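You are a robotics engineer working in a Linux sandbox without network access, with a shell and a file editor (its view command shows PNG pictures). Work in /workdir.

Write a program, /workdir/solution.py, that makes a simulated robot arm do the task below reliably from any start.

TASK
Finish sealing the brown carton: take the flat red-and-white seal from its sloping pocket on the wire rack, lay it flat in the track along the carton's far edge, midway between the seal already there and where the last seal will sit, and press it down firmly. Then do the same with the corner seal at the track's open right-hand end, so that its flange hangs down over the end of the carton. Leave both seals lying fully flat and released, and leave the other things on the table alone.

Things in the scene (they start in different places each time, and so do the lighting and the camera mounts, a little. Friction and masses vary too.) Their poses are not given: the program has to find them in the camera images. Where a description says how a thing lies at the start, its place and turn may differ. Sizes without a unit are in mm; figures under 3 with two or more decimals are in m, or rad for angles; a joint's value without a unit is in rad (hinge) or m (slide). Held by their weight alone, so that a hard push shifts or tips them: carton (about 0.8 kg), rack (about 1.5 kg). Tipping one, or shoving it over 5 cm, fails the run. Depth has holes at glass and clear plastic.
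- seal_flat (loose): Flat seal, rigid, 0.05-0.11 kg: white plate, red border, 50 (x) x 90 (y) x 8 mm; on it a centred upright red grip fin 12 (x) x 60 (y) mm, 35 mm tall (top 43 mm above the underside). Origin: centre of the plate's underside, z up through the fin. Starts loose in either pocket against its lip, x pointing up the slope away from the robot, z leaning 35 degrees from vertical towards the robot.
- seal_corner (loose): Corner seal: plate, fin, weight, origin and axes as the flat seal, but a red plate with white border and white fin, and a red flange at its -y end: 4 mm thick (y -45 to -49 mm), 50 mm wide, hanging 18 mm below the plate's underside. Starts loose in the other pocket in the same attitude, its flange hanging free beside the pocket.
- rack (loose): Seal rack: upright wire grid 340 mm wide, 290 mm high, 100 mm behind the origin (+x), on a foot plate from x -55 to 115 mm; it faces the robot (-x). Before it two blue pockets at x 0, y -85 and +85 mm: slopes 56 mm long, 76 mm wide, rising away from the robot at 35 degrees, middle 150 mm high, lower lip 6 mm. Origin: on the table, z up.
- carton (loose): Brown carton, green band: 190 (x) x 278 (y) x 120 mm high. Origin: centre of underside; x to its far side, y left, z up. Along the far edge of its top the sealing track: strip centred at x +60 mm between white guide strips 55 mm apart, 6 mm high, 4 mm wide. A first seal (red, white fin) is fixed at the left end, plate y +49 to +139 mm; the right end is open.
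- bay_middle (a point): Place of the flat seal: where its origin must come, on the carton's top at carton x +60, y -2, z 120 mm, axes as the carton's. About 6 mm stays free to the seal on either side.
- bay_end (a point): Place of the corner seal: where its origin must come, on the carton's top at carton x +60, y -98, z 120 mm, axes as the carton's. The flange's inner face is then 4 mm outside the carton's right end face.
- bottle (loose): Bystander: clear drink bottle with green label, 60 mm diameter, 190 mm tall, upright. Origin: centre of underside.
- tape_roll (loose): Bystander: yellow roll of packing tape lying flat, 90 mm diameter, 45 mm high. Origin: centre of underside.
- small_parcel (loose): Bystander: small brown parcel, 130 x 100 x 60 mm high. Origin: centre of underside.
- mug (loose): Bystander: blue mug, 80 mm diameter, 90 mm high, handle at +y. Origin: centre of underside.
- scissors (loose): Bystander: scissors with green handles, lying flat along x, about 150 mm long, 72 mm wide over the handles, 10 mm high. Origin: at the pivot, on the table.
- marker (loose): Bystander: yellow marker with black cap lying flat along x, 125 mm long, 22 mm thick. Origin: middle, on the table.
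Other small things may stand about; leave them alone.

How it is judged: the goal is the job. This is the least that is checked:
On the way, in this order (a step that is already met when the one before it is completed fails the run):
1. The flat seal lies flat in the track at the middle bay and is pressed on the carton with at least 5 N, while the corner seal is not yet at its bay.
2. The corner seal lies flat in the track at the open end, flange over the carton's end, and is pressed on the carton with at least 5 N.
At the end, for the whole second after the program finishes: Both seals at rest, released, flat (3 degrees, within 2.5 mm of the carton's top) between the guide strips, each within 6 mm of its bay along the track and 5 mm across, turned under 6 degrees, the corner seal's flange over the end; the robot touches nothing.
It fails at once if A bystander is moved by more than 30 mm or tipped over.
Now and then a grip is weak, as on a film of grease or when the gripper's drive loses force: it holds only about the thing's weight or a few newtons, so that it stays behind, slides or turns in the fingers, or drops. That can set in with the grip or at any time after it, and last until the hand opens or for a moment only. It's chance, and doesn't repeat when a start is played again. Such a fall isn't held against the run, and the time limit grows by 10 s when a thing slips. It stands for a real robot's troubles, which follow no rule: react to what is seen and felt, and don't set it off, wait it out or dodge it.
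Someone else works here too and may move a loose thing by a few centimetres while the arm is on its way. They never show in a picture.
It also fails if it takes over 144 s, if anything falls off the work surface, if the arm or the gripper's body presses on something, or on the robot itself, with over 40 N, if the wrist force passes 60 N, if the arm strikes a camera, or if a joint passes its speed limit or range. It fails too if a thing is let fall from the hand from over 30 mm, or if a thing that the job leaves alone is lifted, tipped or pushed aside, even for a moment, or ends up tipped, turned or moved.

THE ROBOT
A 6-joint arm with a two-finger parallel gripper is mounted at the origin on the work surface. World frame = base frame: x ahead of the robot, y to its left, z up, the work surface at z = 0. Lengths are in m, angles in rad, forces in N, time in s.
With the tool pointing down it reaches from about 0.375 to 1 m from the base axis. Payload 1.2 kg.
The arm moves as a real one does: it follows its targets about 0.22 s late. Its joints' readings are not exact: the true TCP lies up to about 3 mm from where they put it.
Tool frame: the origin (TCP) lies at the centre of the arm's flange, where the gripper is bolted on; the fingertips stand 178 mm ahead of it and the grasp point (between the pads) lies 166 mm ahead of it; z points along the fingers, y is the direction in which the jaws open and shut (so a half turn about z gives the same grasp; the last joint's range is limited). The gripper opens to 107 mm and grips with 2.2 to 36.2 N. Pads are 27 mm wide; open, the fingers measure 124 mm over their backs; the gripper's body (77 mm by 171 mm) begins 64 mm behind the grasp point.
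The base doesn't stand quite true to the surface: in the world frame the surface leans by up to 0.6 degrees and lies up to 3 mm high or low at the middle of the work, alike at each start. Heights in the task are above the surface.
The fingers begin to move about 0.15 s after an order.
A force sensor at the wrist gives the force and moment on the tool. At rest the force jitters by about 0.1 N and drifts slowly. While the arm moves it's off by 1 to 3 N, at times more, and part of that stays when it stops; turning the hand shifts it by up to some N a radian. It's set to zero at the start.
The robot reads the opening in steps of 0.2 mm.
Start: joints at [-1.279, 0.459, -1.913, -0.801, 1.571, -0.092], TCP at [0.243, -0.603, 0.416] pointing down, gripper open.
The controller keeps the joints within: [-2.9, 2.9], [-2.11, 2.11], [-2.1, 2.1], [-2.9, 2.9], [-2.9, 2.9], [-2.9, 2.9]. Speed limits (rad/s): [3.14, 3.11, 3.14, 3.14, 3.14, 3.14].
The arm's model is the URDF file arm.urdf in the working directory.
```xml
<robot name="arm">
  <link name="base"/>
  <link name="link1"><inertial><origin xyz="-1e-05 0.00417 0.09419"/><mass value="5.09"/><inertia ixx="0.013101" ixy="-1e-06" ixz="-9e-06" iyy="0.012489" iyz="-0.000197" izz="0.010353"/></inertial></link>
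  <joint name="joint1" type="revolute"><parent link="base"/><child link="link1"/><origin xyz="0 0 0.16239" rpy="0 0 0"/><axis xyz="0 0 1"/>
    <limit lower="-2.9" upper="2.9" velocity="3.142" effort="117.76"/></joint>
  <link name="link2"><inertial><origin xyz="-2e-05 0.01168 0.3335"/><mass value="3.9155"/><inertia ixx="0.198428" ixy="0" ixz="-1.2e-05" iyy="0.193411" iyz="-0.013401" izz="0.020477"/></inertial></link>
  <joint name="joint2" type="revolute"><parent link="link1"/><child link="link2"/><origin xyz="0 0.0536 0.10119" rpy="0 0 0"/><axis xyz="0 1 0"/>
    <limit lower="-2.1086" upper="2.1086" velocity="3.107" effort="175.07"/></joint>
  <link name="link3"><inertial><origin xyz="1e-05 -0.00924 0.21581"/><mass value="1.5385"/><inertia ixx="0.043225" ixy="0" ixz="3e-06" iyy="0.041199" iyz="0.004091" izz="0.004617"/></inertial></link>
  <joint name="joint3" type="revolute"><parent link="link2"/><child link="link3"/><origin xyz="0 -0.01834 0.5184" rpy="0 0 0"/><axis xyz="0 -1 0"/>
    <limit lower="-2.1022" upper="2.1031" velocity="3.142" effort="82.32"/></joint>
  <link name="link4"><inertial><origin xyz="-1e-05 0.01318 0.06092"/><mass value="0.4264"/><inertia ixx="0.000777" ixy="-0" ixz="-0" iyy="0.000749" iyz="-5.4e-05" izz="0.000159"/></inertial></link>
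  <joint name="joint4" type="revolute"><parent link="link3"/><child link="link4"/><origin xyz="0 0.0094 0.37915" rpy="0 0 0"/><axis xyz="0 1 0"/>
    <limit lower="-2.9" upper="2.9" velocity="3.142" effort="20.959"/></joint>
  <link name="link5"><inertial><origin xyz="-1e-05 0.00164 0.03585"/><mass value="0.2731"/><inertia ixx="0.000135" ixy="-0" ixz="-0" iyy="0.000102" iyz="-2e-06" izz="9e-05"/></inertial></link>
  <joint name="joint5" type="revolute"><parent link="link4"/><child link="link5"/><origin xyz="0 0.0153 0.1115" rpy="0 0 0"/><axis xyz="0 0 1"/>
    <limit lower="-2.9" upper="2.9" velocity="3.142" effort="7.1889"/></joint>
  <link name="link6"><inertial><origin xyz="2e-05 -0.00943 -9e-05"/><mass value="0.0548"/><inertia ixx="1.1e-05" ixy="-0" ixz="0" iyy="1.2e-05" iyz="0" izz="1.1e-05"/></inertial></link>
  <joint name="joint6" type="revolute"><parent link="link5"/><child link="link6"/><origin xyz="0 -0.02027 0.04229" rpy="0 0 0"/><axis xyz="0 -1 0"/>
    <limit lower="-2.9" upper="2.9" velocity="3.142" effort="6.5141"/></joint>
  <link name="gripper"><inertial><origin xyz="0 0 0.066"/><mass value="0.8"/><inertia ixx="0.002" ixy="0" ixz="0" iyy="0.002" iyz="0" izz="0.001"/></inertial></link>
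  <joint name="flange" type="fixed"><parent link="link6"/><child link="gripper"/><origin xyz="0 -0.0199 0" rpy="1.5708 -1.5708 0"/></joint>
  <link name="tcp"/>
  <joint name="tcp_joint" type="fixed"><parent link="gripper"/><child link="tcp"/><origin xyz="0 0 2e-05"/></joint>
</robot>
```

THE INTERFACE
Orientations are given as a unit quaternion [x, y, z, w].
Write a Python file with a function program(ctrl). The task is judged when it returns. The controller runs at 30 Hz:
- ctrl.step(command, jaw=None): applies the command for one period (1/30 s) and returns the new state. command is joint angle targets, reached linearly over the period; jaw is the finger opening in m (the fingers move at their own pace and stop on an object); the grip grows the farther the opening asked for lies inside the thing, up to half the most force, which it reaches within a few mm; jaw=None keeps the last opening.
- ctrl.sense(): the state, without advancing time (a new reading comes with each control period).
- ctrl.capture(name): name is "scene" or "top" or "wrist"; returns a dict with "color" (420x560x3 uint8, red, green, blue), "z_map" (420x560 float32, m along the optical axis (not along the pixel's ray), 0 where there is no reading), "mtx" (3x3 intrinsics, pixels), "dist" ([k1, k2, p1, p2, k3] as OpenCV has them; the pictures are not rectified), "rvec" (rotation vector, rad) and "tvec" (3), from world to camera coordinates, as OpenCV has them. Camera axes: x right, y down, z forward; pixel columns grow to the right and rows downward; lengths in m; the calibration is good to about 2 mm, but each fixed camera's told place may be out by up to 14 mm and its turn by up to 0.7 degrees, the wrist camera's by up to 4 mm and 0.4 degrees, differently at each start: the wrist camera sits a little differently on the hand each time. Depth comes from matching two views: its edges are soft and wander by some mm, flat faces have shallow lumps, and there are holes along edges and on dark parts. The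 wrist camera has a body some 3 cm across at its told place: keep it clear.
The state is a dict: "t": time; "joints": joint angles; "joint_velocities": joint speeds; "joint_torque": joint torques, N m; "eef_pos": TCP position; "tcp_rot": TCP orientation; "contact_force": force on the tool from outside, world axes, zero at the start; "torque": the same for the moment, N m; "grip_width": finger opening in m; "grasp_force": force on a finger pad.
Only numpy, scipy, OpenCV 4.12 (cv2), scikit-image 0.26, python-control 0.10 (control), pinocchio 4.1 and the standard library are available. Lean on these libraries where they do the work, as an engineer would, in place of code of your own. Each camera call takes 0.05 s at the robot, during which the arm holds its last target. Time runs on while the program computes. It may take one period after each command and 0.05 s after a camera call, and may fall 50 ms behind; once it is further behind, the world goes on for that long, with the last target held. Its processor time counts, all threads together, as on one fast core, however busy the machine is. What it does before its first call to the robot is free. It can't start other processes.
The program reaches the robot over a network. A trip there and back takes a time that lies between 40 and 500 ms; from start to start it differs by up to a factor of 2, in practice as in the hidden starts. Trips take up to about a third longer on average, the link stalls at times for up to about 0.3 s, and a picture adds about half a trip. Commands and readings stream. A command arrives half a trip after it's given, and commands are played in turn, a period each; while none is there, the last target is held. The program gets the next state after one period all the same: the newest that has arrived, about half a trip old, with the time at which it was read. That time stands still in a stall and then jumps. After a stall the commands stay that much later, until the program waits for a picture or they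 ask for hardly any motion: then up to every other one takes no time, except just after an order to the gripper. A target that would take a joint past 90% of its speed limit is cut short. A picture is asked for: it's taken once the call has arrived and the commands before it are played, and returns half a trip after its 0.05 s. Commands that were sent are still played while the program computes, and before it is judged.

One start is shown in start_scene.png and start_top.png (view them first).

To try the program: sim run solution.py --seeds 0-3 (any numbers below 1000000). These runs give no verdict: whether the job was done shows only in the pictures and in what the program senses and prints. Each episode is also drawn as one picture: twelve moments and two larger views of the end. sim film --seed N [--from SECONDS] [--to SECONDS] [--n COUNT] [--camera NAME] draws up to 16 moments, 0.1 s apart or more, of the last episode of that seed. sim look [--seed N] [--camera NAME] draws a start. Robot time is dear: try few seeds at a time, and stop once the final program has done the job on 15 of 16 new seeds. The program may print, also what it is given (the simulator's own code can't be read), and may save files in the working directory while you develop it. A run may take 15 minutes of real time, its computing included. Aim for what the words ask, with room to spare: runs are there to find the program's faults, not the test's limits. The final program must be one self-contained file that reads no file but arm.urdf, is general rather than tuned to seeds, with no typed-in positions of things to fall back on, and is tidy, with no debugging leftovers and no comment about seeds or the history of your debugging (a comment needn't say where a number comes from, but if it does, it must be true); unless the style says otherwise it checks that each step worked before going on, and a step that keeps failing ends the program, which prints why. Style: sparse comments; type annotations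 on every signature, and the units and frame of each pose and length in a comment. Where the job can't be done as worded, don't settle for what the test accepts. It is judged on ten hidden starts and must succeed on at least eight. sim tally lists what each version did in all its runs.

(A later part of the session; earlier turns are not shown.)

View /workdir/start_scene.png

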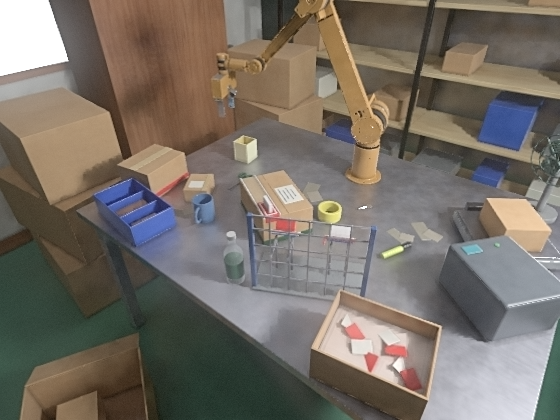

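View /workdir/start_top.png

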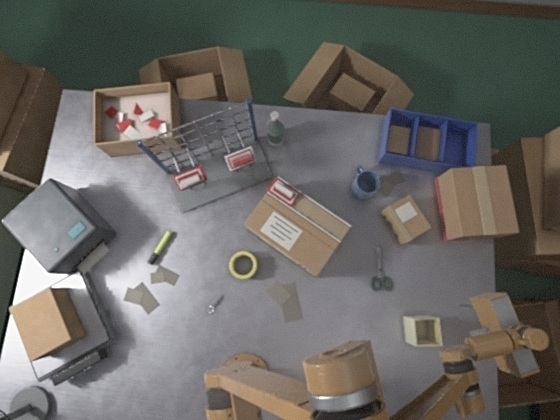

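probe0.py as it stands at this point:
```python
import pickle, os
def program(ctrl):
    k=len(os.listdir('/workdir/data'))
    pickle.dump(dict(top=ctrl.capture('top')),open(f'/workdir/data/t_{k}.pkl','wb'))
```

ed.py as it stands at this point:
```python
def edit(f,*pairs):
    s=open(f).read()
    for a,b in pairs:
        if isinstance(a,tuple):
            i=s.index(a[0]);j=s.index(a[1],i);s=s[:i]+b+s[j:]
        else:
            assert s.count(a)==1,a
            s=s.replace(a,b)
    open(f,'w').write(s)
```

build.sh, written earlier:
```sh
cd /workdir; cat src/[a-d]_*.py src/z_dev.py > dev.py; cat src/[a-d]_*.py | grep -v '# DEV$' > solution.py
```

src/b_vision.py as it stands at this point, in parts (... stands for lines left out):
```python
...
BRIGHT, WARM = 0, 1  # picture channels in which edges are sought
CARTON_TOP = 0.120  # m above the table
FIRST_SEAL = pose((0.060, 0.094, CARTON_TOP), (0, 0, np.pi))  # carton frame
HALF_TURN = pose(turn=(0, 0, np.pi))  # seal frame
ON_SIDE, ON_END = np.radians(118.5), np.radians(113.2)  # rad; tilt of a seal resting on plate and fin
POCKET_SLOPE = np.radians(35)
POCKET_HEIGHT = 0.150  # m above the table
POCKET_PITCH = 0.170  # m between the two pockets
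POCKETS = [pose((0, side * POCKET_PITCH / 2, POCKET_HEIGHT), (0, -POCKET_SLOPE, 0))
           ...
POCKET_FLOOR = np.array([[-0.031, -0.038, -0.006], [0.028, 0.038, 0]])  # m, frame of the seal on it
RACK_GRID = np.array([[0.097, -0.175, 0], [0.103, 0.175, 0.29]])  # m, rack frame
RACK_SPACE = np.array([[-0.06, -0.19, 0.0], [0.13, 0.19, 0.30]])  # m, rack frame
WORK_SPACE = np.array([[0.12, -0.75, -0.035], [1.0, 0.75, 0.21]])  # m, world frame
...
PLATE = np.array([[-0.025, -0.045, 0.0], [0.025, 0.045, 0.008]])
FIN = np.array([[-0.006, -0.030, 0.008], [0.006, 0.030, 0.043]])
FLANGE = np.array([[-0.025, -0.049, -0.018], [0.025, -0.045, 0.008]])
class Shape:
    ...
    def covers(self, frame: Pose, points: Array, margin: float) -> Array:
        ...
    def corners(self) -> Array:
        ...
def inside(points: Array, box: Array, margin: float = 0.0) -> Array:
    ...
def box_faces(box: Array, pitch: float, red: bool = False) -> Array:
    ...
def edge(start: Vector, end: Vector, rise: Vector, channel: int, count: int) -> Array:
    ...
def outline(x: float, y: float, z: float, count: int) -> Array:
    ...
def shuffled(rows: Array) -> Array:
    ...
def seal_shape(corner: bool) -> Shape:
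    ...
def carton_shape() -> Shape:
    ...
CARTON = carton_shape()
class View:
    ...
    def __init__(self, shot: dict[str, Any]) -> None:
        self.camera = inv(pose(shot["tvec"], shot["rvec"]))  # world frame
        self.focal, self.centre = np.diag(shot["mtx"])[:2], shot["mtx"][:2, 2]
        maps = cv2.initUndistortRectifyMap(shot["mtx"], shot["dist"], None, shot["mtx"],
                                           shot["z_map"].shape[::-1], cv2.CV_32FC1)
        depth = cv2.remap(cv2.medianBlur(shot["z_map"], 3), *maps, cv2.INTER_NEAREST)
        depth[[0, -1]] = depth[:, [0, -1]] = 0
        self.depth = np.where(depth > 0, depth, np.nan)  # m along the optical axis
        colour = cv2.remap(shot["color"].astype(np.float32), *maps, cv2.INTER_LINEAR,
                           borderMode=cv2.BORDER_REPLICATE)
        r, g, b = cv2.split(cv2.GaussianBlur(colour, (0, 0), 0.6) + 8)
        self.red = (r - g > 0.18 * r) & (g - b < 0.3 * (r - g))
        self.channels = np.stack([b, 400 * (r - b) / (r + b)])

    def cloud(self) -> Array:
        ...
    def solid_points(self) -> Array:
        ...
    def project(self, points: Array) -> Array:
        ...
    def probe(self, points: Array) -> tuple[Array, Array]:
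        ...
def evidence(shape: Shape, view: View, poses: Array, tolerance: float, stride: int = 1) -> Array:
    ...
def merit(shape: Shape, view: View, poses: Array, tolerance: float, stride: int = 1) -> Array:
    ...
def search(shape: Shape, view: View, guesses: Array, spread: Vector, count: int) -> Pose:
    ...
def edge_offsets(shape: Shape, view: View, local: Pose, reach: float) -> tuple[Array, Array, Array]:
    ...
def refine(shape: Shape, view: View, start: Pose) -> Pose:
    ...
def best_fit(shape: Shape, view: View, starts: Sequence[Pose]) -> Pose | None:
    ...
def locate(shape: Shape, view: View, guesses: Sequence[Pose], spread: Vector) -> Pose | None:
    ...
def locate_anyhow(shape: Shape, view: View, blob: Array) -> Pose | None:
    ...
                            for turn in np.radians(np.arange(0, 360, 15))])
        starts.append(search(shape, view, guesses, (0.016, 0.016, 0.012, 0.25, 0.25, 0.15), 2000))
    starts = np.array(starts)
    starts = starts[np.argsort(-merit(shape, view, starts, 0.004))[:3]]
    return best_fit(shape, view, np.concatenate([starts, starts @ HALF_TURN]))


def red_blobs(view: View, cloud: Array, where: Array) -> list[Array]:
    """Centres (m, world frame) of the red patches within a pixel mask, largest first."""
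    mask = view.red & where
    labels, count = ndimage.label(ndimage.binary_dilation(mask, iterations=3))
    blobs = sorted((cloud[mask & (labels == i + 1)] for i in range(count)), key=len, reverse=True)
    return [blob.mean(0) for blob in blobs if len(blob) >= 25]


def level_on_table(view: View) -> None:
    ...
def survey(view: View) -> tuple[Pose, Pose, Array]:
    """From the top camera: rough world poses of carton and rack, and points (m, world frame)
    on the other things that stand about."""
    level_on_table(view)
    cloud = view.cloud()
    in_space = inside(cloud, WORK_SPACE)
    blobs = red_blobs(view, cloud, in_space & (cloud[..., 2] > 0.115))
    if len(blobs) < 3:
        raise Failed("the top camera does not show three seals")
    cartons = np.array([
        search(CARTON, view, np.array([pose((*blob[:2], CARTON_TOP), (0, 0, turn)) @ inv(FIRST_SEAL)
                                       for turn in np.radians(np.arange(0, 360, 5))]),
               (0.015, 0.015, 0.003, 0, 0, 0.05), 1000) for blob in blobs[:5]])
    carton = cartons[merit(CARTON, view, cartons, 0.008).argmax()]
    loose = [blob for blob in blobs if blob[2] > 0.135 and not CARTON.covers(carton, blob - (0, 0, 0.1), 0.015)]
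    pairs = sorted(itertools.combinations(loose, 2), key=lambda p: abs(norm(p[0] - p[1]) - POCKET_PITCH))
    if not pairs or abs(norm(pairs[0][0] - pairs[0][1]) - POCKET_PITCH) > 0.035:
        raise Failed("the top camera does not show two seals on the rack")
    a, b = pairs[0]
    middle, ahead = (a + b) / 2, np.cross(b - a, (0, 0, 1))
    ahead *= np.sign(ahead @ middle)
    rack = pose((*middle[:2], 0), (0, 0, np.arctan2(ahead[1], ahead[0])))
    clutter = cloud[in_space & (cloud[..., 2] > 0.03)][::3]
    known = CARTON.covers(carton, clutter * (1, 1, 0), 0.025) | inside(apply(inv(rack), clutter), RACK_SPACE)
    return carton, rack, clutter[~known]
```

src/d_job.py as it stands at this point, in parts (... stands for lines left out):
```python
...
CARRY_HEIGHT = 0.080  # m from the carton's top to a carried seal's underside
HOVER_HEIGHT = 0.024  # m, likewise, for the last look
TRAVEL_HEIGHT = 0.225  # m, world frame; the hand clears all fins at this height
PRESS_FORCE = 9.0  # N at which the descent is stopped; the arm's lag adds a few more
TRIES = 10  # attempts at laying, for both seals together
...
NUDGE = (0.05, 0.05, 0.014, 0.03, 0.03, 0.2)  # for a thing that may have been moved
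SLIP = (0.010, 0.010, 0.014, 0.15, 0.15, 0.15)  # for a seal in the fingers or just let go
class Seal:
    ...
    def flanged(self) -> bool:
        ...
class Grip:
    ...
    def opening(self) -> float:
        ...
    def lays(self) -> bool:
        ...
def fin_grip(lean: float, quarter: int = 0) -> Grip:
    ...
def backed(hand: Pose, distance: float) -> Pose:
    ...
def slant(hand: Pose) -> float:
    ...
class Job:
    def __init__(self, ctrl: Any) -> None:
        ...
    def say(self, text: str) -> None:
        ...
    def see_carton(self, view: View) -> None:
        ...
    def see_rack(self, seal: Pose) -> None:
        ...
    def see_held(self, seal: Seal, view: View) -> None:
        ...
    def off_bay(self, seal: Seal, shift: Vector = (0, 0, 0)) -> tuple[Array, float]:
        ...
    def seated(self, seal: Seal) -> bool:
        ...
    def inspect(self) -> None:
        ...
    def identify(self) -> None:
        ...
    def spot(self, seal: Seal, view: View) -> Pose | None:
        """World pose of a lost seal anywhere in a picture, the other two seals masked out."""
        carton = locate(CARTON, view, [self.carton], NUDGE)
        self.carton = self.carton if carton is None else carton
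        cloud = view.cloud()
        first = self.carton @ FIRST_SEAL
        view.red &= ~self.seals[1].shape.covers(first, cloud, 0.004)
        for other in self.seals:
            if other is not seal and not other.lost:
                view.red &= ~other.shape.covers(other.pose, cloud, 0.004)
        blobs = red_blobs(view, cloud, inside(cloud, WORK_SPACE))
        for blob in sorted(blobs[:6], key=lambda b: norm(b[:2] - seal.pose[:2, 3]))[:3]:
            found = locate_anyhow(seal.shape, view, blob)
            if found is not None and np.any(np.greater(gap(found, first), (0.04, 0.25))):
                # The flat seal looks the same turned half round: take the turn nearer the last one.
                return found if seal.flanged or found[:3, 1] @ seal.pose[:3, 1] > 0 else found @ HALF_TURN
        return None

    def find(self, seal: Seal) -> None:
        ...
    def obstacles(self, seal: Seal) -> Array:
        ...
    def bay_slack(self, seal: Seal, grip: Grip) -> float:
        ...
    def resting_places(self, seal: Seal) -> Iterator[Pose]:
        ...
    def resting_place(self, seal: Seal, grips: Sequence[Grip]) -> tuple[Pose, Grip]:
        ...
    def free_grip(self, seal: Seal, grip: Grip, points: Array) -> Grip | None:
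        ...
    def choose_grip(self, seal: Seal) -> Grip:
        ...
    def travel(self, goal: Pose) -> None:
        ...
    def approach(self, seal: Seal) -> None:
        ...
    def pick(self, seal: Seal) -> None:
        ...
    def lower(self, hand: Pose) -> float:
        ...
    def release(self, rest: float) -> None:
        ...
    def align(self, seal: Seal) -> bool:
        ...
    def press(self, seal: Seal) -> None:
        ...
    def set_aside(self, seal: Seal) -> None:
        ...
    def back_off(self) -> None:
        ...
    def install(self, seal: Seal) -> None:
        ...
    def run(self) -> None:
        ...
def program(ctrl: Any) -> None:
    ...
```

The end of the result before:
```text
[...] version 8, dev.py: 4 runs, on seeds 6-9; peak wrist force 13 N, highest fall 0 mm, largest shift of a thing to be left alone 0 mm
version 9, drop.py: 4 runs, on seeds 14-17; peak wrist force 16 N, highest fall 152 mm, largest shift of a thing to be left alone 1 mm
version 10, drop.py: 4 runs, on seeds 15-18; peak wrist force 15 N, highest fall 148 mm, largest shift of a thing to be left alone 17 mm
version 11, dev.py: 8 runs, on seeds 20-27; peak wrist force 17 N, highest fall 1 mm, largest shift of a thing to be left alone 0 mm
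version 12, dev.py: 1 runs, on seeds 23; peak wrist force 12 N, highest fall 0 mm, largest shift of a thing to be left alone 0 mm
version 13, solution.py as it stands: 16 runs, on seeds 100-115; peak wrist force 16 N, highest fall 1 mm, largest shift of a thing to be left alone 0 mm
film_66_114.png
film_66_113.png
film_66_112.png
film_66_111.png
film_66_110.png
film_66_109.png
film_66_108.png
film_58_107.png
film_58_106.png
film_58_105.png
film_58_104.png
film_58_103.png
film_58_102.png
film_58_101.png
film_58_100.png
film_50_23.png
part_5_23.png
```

```bash
cd /workdir; cat > probe0.py <<'E'
import pickle
def program(ctrl):
    pickle.dump(dict(top=ctrl.capture('top')),open('/workdir/data/t_115.pkl','wb'))
E
sim run probe0.py --seeds 115-115 | head -1; cat > t11.py <<'E'
from vis import *
import pickle,glob
c=pickle.load(open('data/t_115.pkl','rb'))['top'];v=View(c);level_on_table(v);P=v.cloud()
m=v.red&inside(P,WORK_SPACE)&(P[...,2]>.115)
im=c['color'][...,::-1];z=lambda i:cv2.resize(i[90:270,110:400],None,fx=3,fy=3,interpolation=cv2.INTER_NEAREST)
cv2.imwrite('m.png',np.hstack([z(im),z(np.dstack([m*255,v.red*255,np.isnan(v.depth)*120]).astype(np.uint8))]))
for fn in glob.glob('data/t_*')+glob.glob('data/r_*'):
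    d=pickle.load(open(fn,'rb'));v=View(d['top'] if 'top' in d else d['log'][0]);level_on_table(v);P=v.cloud()
    m=v.red&inside(P,WORK_SPACE)&(P[...,2]>.115);l,n=ndimage.label(ndimage.binary_dilation(m,iterations=3))
    print(fn,sorted([int((m&(l==i+1)).sum()) for i in range(n)])[::-1])
E
python3 t11.py; sim film --seed 17 --from 18 --to 36 --n 8 --camera top;sim film --seed 18 --from 17 --to 35 --n 8 --camera top
```

View /workdir/m.png

```text
seed 115: ran (2.03 s)
data/t_115.pkl [217, 168, 22]
data/t_3.pkl [212, 199, 135]
data/t_4.pkl [230, 180, 139]
data/t_5.pkl [289, 278, 266]
data/r_7586.pkl [216, 189, 118]
data/r_7690.pkl [232, 185, 147]
data/r_11274.pkl [283, 225, 194]
data/r_10664.pkl [230, 180, 139]
data/r_10649.pkl [280, 191, 189]
data/r_10464.pkl [197, 178, 108, 1]
data/r_6487.pkl [253, 216, 201]
data/r_6635.pkl [240, 205, 179]
data/r_9588.pkl [289, 278, 266]
data/r_13582.pkl [261, 206, 200]
data/r_7967.pkl [248, 244, 226]
data/r_7249.pkl [185, 134, 55]
data/r_6392.pkl [275, 202, 160]
data/r_10541.pkl [322, 174, 135]
data/r_8545.pkl [284, 131, 104]
data/r_2683.pkl [212, 199, 135]
data/r_13119.pkl [290, 287, 244]
data/r_1691.pkl [185, 168, 155]
data/r_11861.pkl [321, 209, 201]
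data/r_5378.pkl [230, 216, 188]
data/r_8941.pkl [327, 311, 287]
data/r_9959.pkl [264, 205, 120]
picture: /workdir/pics/part_6_17.png
picture: /workdir/pics/part_7_18.png
```

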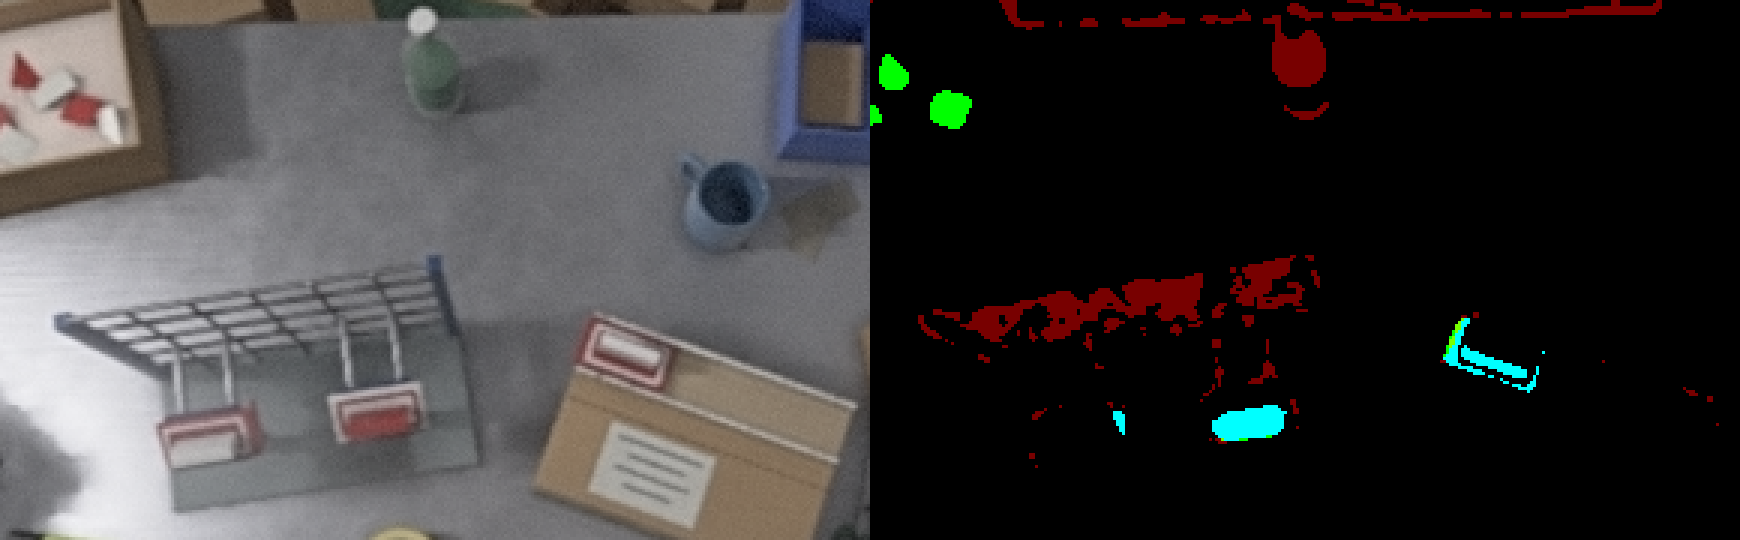

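```bash
cd /workdir; python3 - <<'E'
from ed import edit
edit('src/b_vision.py',
('''        self.red = (r - g > 0.18 * r) & (g - b < 0.3 * (r - g))
''','''        self.redness = (r - g) / r * (g - b < 0.3 * (r - g))  # 0 for brown
        self.red = self.redness > 0.18
'''),
(("def red_blobs(","    labels, count"),'''def blobs_in(mask: Array, cloud: Array) -> list[Array]:
    """Centres (m, world frame) of the patches in a pixel mask, largest first."""
'''),
('''    blobs = red_blobs(view, cloud, in_space & (cloud[..., 2] > 0.115))
''','''    # Glare can pale a seal to pink; nothing else at this height is even that.
    blobs = blobs_in((view.redness > 0.08) & in_space & (cloud[..., 2] > 0.115), cloud)
'''),
(("    pairs = sorted(","        raise Failed(\"the top camera does not show two"),'''    pairs = [(a, b) for a, b in itertools.combinations(loose, 2) if abs(norm(a - b) - POCKET_PITCH) < 0.04]
    if not pairs:
'''))
edit('src/d_job.py',("red_blobs(view, cloud, inside(cloud, WORK_SPACE))","blobs_in(view.red & inside(cloud, WORK_SPACE), cloud)"))
E
sh build.sh; cp dev.py vis.py; cat > t11.py <<'E'
from vis import *
import pickle,glob,io,contextlib
np.set_printoptions(precision=0,suppress=True)
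F,K=seal_shape(False),seal_shape(True)
for fn in glob.glob('data/t_*')+glob.glob('data/r_*'):
    d=pickle.load(open(fn,'rb'));c=d['top'] if 'top' in d else d['log'][0];v=View(c);C,R,_=survey(v);P=v.cloud()
    m=(v.redness>.08)&inside(P,WORK_SPACE)&(P[...,2]>.115);l,n=ndimage.label(ndimage.binary_dilation(m,iterations=3));e=''
    if 'log' in d:
        with contextlib.redirect_stdout(io.StringIO()):S=[locate(s,View(d['log'][1]),[R@p for p in POCKETS],NUDGE) for s in(F,K)]
        e=[min((round(gap(R@p,s)[0]*1000),round(np.degrees(gap(R@p,s)[1]))) for p in POCKETS) for s in S]
    print(fn,sorted([int((m&(l==i+1)).sum()) for i in range(n)])[::-1],C[:2,3]*1000,R[:2,3]*1000,round(np.degrees(heading(R))),e)
E
python3 t11.py; python3 -c "
import cv2,numpy as np
cv2.imwrite('m.png',np.vstack([cv2.imread('pics/part_6_17.png'),cv2.imread('pics/part_7_18.png')]))"
```

View /workdir/m.png

```text
data/t_115.pkl [423, 393, 334, 3] [ 422. -244.] [442. 143.] 2 
data/t_3.pkl [460, 400, 397, 10, 8, 3, 2, 2, 1, 1, 1, 1] [ 483. -113.] [646. 202.] 21 
data/t_4.pkl [428, 420, 381, 12] [ 492. -159.] [554. 259.] 16 
data/t_5.pkl [436, 425, 422, 16] [ 619. -146.] [474. 215.] 6 
data/r_7586.pkl [370, 346, 311, 13] [ 593. -217.] [502. 151.] 1 [(3, 6), (18, 5)]
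data/r_7690.pkl [462, 390, 383, 8] [ 416. -117.] [474. 251.] 7 [(6, 4), (10, 4)]
data/r_11274.pkl [441, 420, 407, 18] [ 490. -224.] [528. 126.] 3 [(5, 4), (16, 4)]
data/r_10664.pkl [428, 420, 381, 12] [ 492. -159.] [554. 259.] 16 [(10, 5), (16, 5)]
data/r_10649.pkl [464, 446, 417, 6, 5] [ 513. -136.] [569. 208.] 31 [(12, 3), (8, 3)]
data/r_10464.pkl [368, 329, 277, 4, 2] [ 403. -168.] [511. 191.] -6 [(12, 5), (5, 5)]
data/r_6487.pkl [435, 414, 403, 17] [ 539. -128.] [588. 261.] 34 [(11, 4), (18, 4)]
data/r_6635.pkl [419, 373, 356, 4, 1] [ 588. -249.] [529. 229.] 11 [(7, 5), (19, 5)]
data/r_9588.pkl [436, 425, 422, 16] [ 619. -146.] [474. 215.] 6 [(17, 6), (20, 5)]
data/r_13582.pkl [394, 392, 383, 10, 5] [ 564. -161.] [591. 247.] 6 [(10, 4), (4, 3)]
data/r_7967.pkl [458, 419, 400, 21] [ 445. -256.] [531. 243.] 32 [(10, 4), (4, 4)]
data/r_7249.pkl [446, 395, 341, 20, 6, 1] [512. -86.] [661. 205.] 38 [(9, 4), (20, 4)]
data/r_6392.pkl [480, 399, 386, 26, 4] [ 420. -137.] [531. 237.] -14 [(19, 4), (18, 3)]
data/r_10541.pkl [493, 403, 386, 5, 3, 1] [ 619. -166.] [587. 246.] 13 [(9, 3), (9, 2)]
data/r_8545.pkl [436, 403, 381, 23] [ 460. -229.] [583. 241.] 34 [(5, 4), (14, 4)]
data/r_2683.pkl [460, 400, 397, 10, 8, 3, 2, 2, 1, 1, 1, 1] [ 483. -113.] [646. 202.] 21 [(13, 4), (19, 4)]
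data/r_13119.pkl [482, 447, 434, 13] [ 501. -224.] [477. 161.] 29 [(13, 5), (7, 4)]
data/r_1691.pkl [395, 389, 361, 18] [ 568. -229.] [622. 168.] 2 [(8, 5), (18, 5)]
data/r_11861.pkl [471, 421, 305, 10, 2] [ 525. -150.] [590. 186.] 6 [(9, 4), (14, 3)]
data/r_5378.pkl [393, 385, 373, 8, 2] [ 626. -158.] [626. 235.] 2 [(16, 4), (28, 4)]
data/r_8941.pkl [490, 485, 481, 33] [ 502. -205.] [500. 253.] 37 [(14, 3), (21, 3)]
data/r_9959.pkl [391, 376, 320, 18] [ 652. -105.] [464. 195.] -9 [(11, 5), (20, 5)]
```

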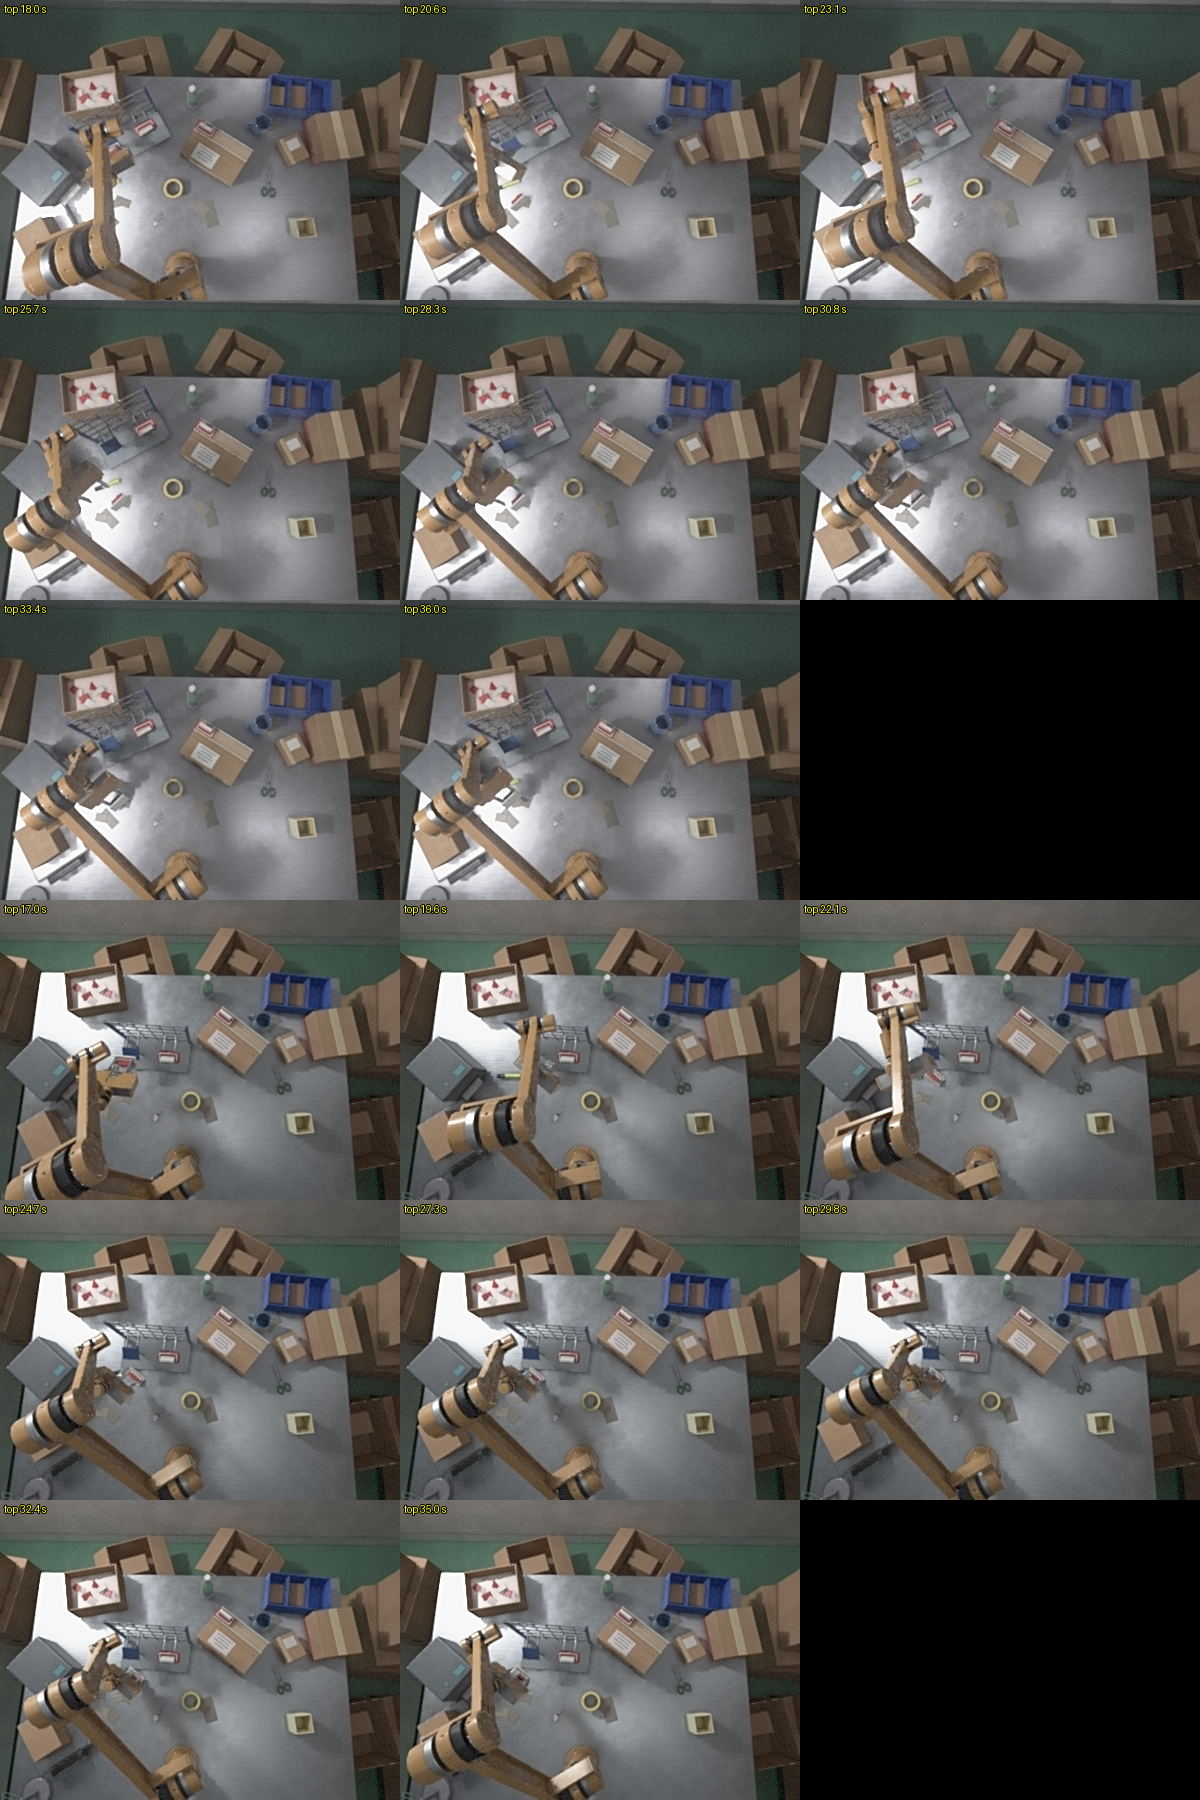

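```bash
cd /workdir; cat > t12.py <<'E'
from vis import *
import pickle
L=pickle.load(open('data/r_6487.pkl','rb'))['log']
for c in L[:14]:
    v=View(c);P=v.cloud();r,g,b=np.moveaxis(cv2.undistort(c['color'],c['mtx'],c['dist']).astype(float),2,0)
    m=(g>b*1.35)&(g>r)&(g>90)&(P[...,2]<.04)&(P[...,1]>.2)&(P[...,0]<.5)&(P[...,2]>-.02)
    if m.sum()>30:
        p=P[m];d=np.linalg.svd(p[:,:2]-p[:,:2].mean(0),full_matrices=False)[2][0];print(c['tag'],m.sum(),np.round(p.mean(0)*1000),round(np.degrees(np.arctan(d[0]/d[1]))))
E
python3 t12.py; sim run solution.py --seeds 115-115
```

```text
wrist 6.1 1094 [380. 369.  15.] -28
wrist 22.7 1248 [386. 357.  14.] -22
wrist 26.9 3938 [382. 364.  15.] -22
wrist 29.0 960 [387. 336.  15.] -32
seed 115: ran (73.67 s, 0.78 s of it while the program computed)
  peaks (forces smoothed over 0.04 s; joint_speed as a share of its limit): {'wrist_N': 12.74, 'joint_speed': 0.5}
  printed:
     32.1 s  flat seal: pressed down with 13 N
     37.3 s  flat seal: lies in its bay, within 0.3 mm and 0.2 degrees
     66.8 s  corner seal: pressed down with 13 N
     72.0 s  flat seal: lies in its bay, within 0.2 mm and 0.3 degrees
     72.0 s  corner seal: lies in its bay, within 1.1 mm and 0.0 degrees
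    Done: both seals are pressed down and lie flat in their bays.
seed 115 drawn, picture: /workdir/pics/film_68_115.png
1 run
```

```bash
cd /workdir; (sim run solution.py --seeds 200-207; sim run solution.py --seeds 208-215) > final.txt; grep -vE "drawn|printed" final.txt | sed "s/peaks.*limit)://"; sim tally solution.py | tail -1; python3 -c "
import cv2,numpy as np,re
f=re.findall(r'picture: (\S+)',open('final.txt').read())
ims=[cv2.resize(cv2.imread(x)[675:,:600],(450,338)) for x in f]
cv2.imwrite('m.png',np.vstack([np.hstack(ims[i:i+4]) for i in range(0,len(ims)//4*4,4)]))"
```

View /workdir/m.png

```text
seed 200: ran (78.81 s, 0.79 s of it while the program computed)
   {'wrist_N': 13.06, 'joint_speed': 0.5}
     34.3 s  flat seal: pressed down with 13 N
     39.7 s  flat seal: lies in its bay, within 0.4 mm and 0.2 degrees
     71.3 s  corner seal: pressed down with 13 N
     76.9 s  flat seal: lies in its bay, within 0.5 mm and 0.1 degrees
     76.9 s  corner seal: lies in its bay, within 0.2 mm and 0.2 degrees
    Done: both seals are pressed down and lie flat in their bays.
seed 201: ran (74.74 s, 0.78 s of it while the program computed)
   {'wrist_N': 12.13, 'joint_speed': 0.5}
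     33.7 s  flat seal: pressed down with 12 N
     38.6 s  flat seal: lies in its bay, within 0.2 mm and 0.2 degrees
     68.1 s  corner seal: pressed down with 12 N
     73.0 s  flat seal: lies in its bay, within 0.3 mm and 0.3 degrees
     73.0 s  corner seal: lies in its bay, within 0.3 mm and 0.4 degrees
    Done: both seals are pressed down and lie flat in their bays.
seed 202: ran (72.92 s, 0.83 s of it while the program computed)
   {'wrist_N': 13.01, 'joint_speed': 0.51}
     32.1 s  flat seal: pressed down with 13 N
     37.1 s  flat seal: lies in its bay, within 0.4 mm and 0.4 degrees
     66.2 s  corner seal: pressed down with 13 N
     71.2 s  flat seal: lies in its bay, within 0.3 mm and 0.2 degrees
     71.2 s  corner seal: lies in its bay, within 0.2 mm and 0.2 degrees
    Done: both seals are pressed down and lie flat in their bays.
seed 203: ran (83.68 s, 0.84 s of it while the program computed)
   {'wrist_N': 16.94, 'joint_speed': 0.5}; upsets: ['carton was moved 23 mm at 24.5 s']
     25.4 s  flat seal: the carton's track is not in the picture
     40.9 s  flat seal: pressed down with 17 N
     46.4 s  flat seal: lies in its bay, within 0.3 mm and 0.3 degrees
     76.1 s  corner seal: pressed down with 16 N
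     81.6 s  flat seal: lies in its bay, within 0.3 mm and 0.1 degrees
     81.6 s  corner seal: lies in its bay, within 0.2 mm and 0.3 degrees
    Done: both seals are pressed down and lie flat in their bays.
seed 204: ran (87.15 s, 0.78 s of it while the program computed)
   {'wrist_N': 11.83, 'joint_speed': 0.5}
     34.0 s  flat seal: pressed down with 13 N
     38.9 s  flat seal: lies in its bay, within 0.3 mm and 0.3 degrees
     52.3 s  corner seal: it slid in the fingers
     80.3 s  corner seal: pressed down with 12 N
     85.3 s  flat seal: lies in its bay, within 0.3 mm and 0.3 degrees
     85.3 s  corner seal: lies in its bay, within 0.3 mm and 0.1 degrees
    Done: both seals are pressed down and lie flat in their bays.
seed 205: ran (80.09 s, 0.89 s of it while the program computed)
   {'wrist_N': 12.92, 'joint_speed': 0.5}; upsets: ['carton was moved 21 mm at 21.9 s']
     36.3 s  flat seal: pressed down with 14 N
     41.7 s  flat seal: lies in its bay, within 0.1 mm and 0.4 degrees
     72.6 s  corner seal: pressed down with 13 N
     78.2 s  flat seal: lies in its bay, within 0.1 mm and 0.2 degrees
     78.2 s  corner seal: lies in its bay, within 0.3 mm and 0.2 degrees
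    Done: both seals are pressed down and lie flat in their bays.
seed 206: ran (85.68 s, 1.01 s of it while the program computed)
   {'wrist_N': 12.66, 'joint_speed': 0.51}; upsets: ['carton was moved 22 mm at 25.2 s']
     26.2 s  flat seal: the carton's track is not in the picture
     41.8 s  flat seal: pressed down with 13 N
     47.7 s  flat seal: lies in its bay, within 0.4 mm and 0.3 degrees
     78.3 s  corner seal: pressed down with 14 N
     83.8 s  flat seal: lies in its bay, within 0.5 mm and 0.2 degrees
     83.8 s  corner seal: lies in its bay, within 0.3 mm and 0.2 degrees
    Done: both seals are pressed down and lie flat in their bays.
seed 207: ran (79.98 s, 0.87 s of it while the program computed)
   {'wrist_N': 13.63, 'joint_speed': 0.5}; upsets: ['carton was moved 16 mm at 20.1 s']
     35.3 s  flat seal: pressed down with 13 N
     40.7 s  flat seal: lies in its bay, within 0.2 mm and 0.1 degrees
     72.9 s  corner seal: pressed down with 14 N
     78.2 s  flat seal: lies in its bay, within 0.2 mm and 0.3 degrees
     78.2 s  corner seal: lies in its bay, within 0.2 mm and 0.3 degrees
    Done: both seals are pressed down and lie flat in their bays.
8 run
seed 208: ran (73.53 s, 0.88 s of it while the program computed)
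   {'wrist_N': 12.08, 'joint_speed': 0.5}
     32.6 s  flat seal: pressed down with 13 N
     37.6 s  flat seal: lies in its bay, within 0.4 mm and 0.1 degrees
     66.7 s  corner seal: pressed down with 13 N
     71.8 s  flat seal: lies in its bay, within 0.4 mm and 0.5 degrees
     71.8 s  corner seal: lies in its bay, within 0.3 mm and 0.3 degrees
    Done: both seals are pressed down and lie flat in their bays.
seed 209: ran (78.18 s, 0.89 s of it while the program computed)
   {'wrist_N': 12.2, 'joint_speed': 0.5}
     36.1 s  flat seal: pressed down with 13 N
     41.2 s  flat seal: lies in its bay, within 0.5 mm and 0.2 degrees
     71.4 s  corner seal: pressed down with 13 N
     76.4 s  flat seal: lies in its bay, within 0.5 mm and 0.2 degrees
     76.4 s  corner seal: lies in its bay, within 0.3 mm and 0.2 degrees
    Done: both seals are pressed down and lie flat in their bays.
seed 210: ran (81.79 s, 0.8 s of it while the program computed)
   {'wrist_N': 12.93, 'joint_speed': 0.49}; upsets: ['carton was moved 23 mm at 23.9 s']
     35.4 s  flat seal: pressed down with 14 N
     40.9 s  flat seal: lies in its bay, within 0.1 mm and 0.1 degrees
     74.4 s  corner seal: pressed down with 14 N
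     79.9 s  flat seal: lies in its bay, within 0.1 mm and 0.2 degrees
     79.9 s  corner seal: lies in its bay, within 0.1 mm and 0.4 degrees
    Done: both seals are pressed down and lie flat in their bays.
seed 211: ran (76.23 s, 0.85 s of it while the program computed)
   {'wrist_N': 12.91, 'joint_speed': 0.5}; upsets: ['carton was moved 22 mm at 23.7 s']
     34.8 s  flat seal: pressed down with 14 N
     40.3 s  flat seal: lies in its bay, within 0.4 mm and 0.4 degrees
     69.1 s  corner seal: pressed down with 13 N
     74.5 s  flat seal: lies in its bay, within 0.5 mm and 0.4 degrees
     74.5 s  corner seal: lies in its bay, within 0.6 mm and 0.5 degrees
    Done: both seals are pressed down and lie flat in their bays.
seed 212: ran (81.58 s, 0.88 s of it while the program computed)
   {'wrist_N': 13.53, 'joint_speed': 0.51}
     31.2 s  flat seal: pressed down with 14 N
     36.1 s  flat seal: lies in its bay, within 0.3 mm and 0.1 degrees
     48.1 s  corner seal: it slid in the fingers
     75.0 s  corner seal: pressed down with 14 N
     79.9 s  flat seal: lies in its bay, within 0.3 mm and 0.4 degrees
     79.9 s  corner seal: lies in its bay, within 0.4 mm and 0.3 degrees
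    Done: both seals are pressed down and lie flat in their bays.
seed 213: ran (67.16 s, 0.88 s of it while the program computed)
   {'wrist_N': 12.85, 'joint_speed': 0.49}
     30.6 s  flat seal: pressed down with 13 N
     35.3 s  flat seal: lies in its bay, within 0.5 mm and 0.1 degrees
     60.8 s  corner seal: pressed down with 14 N
     65.5 s  flat seal: lies in its bay, within 0.5 mm and 0.2 degrees
     65.5 s  corner seal: lies in its bay, within 0.3 mm and 0.2 degrees
    Done: both seals are pressed down and lie flat in their bays.
seed 214: ran (70.98 s, 0.87 s of it while the program computed)
   {'wrist_N': 13.37, 'joint_speed': 0.49}; upsets: ['carton was moved 24 mm at 18.9 s']
     31.9 s  flat seal: pressed down with 14 N
     37.0 s  flat seal: lies in its bay, within 0.3 mm and 0.2 degrees
     64.2 s  corner seal: pressed down with 14 N
     69.2 s  flat seal: lies in its bay, within 0.3 mm and 0.2 degrees
     69.2 s  corner seal: lies in its bay, within 0.3 mm and 0.3 degrees
    Done: both seals are pressed down and lie flat in their bays.
seed 215: ran (75.95 s, 0.79 s of it while the program computed)
   {'wrist_N': 12.24, 'joint_speed': 0.5}; upsets: ['carton was moved 25 mm at 18.2 s']
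     32.7 s  flat seal: pressed down with 13 N
     37.8 s  flat seal: lies in its bay, within 0.3 mm and 0.2 degrees
     69.0 s  corner seal: pressed down with 13 N
     74.2 s  flat seal: lies in its bay, within 0.3 mm and 0.2 degrees
     74.2 s  corner seal: lies in its bay, within 0.3 mm and 0.2 degrees
    Done: both seals are pressed down and lie flat in their bays.
8 run
version 15, solution.py as it stands: 17 runs, on seeds 115,200-215; peak wrist force 17 N, highest fall 1 mm, largest shift of a thing to be left alone 0 mm
```

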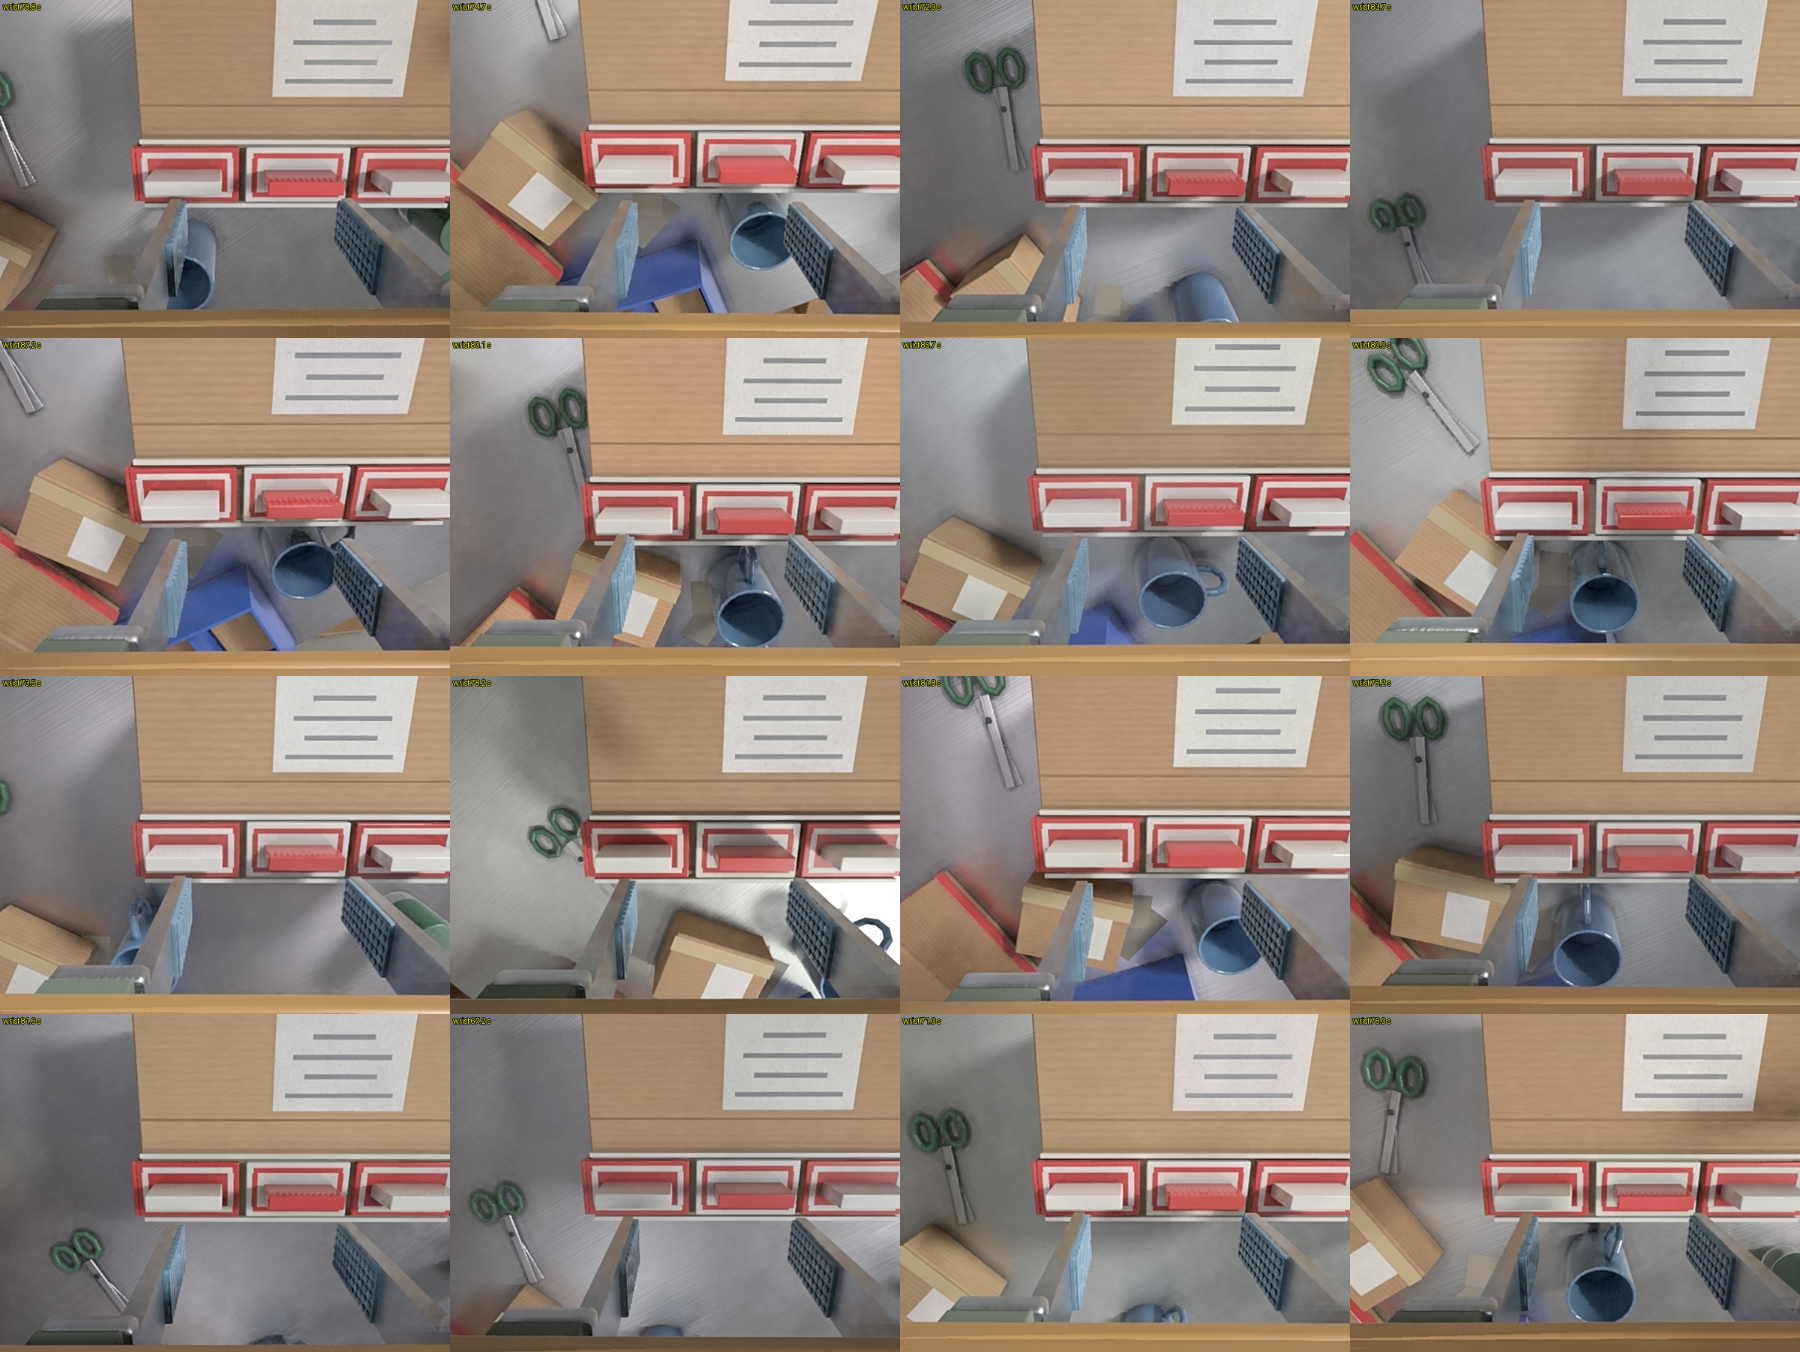

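```bash
cd /workdir; python3 - <<'E'
import ast,re
s=open('solution.py').read();t=ast.parse(s)
print('unannotated',[f.name for f in ast.walk(t) if isinstance(f,ast.FunctionDef) and (f.returns is None or any(a.annotation is None and a.arg!='self' for a in f.args.args))])
names=[f.name for f in ast.walk(t) if isinstance(f,(ast.FunctionDef,ast.ClassDef))]+re.findall(r'^([A-Z_]+) =',s,re.M)
print('unused',[n for n in names if len(re.findall(r'\b'+n+r'\b',s))<2])
print(re.findall(r'(?i)seed|debug|DEV\b|pickle|open\(|INJECT',s))
E
mkdir -p scratch; mv a.py b.py t[0-9]*.py probe*.py dev.py drop.py vis.py ed.py reach.py show.py build.sh src data *.txt m.png scratch/; rm -rf __pycache__; ls; sim tally solution.py | tail -1
```

```text
unannotated []
unused ['program']
[]
arm.urdf
pics
scratch
solution.py
start_scene.png
start_top.png
version 15, solution.py as it stands: 17 runs, on seeds 115,200-215; peak wrist force 17 N, highest fall 1 mm, largest shift of a thing to be left alone 0 mm
```

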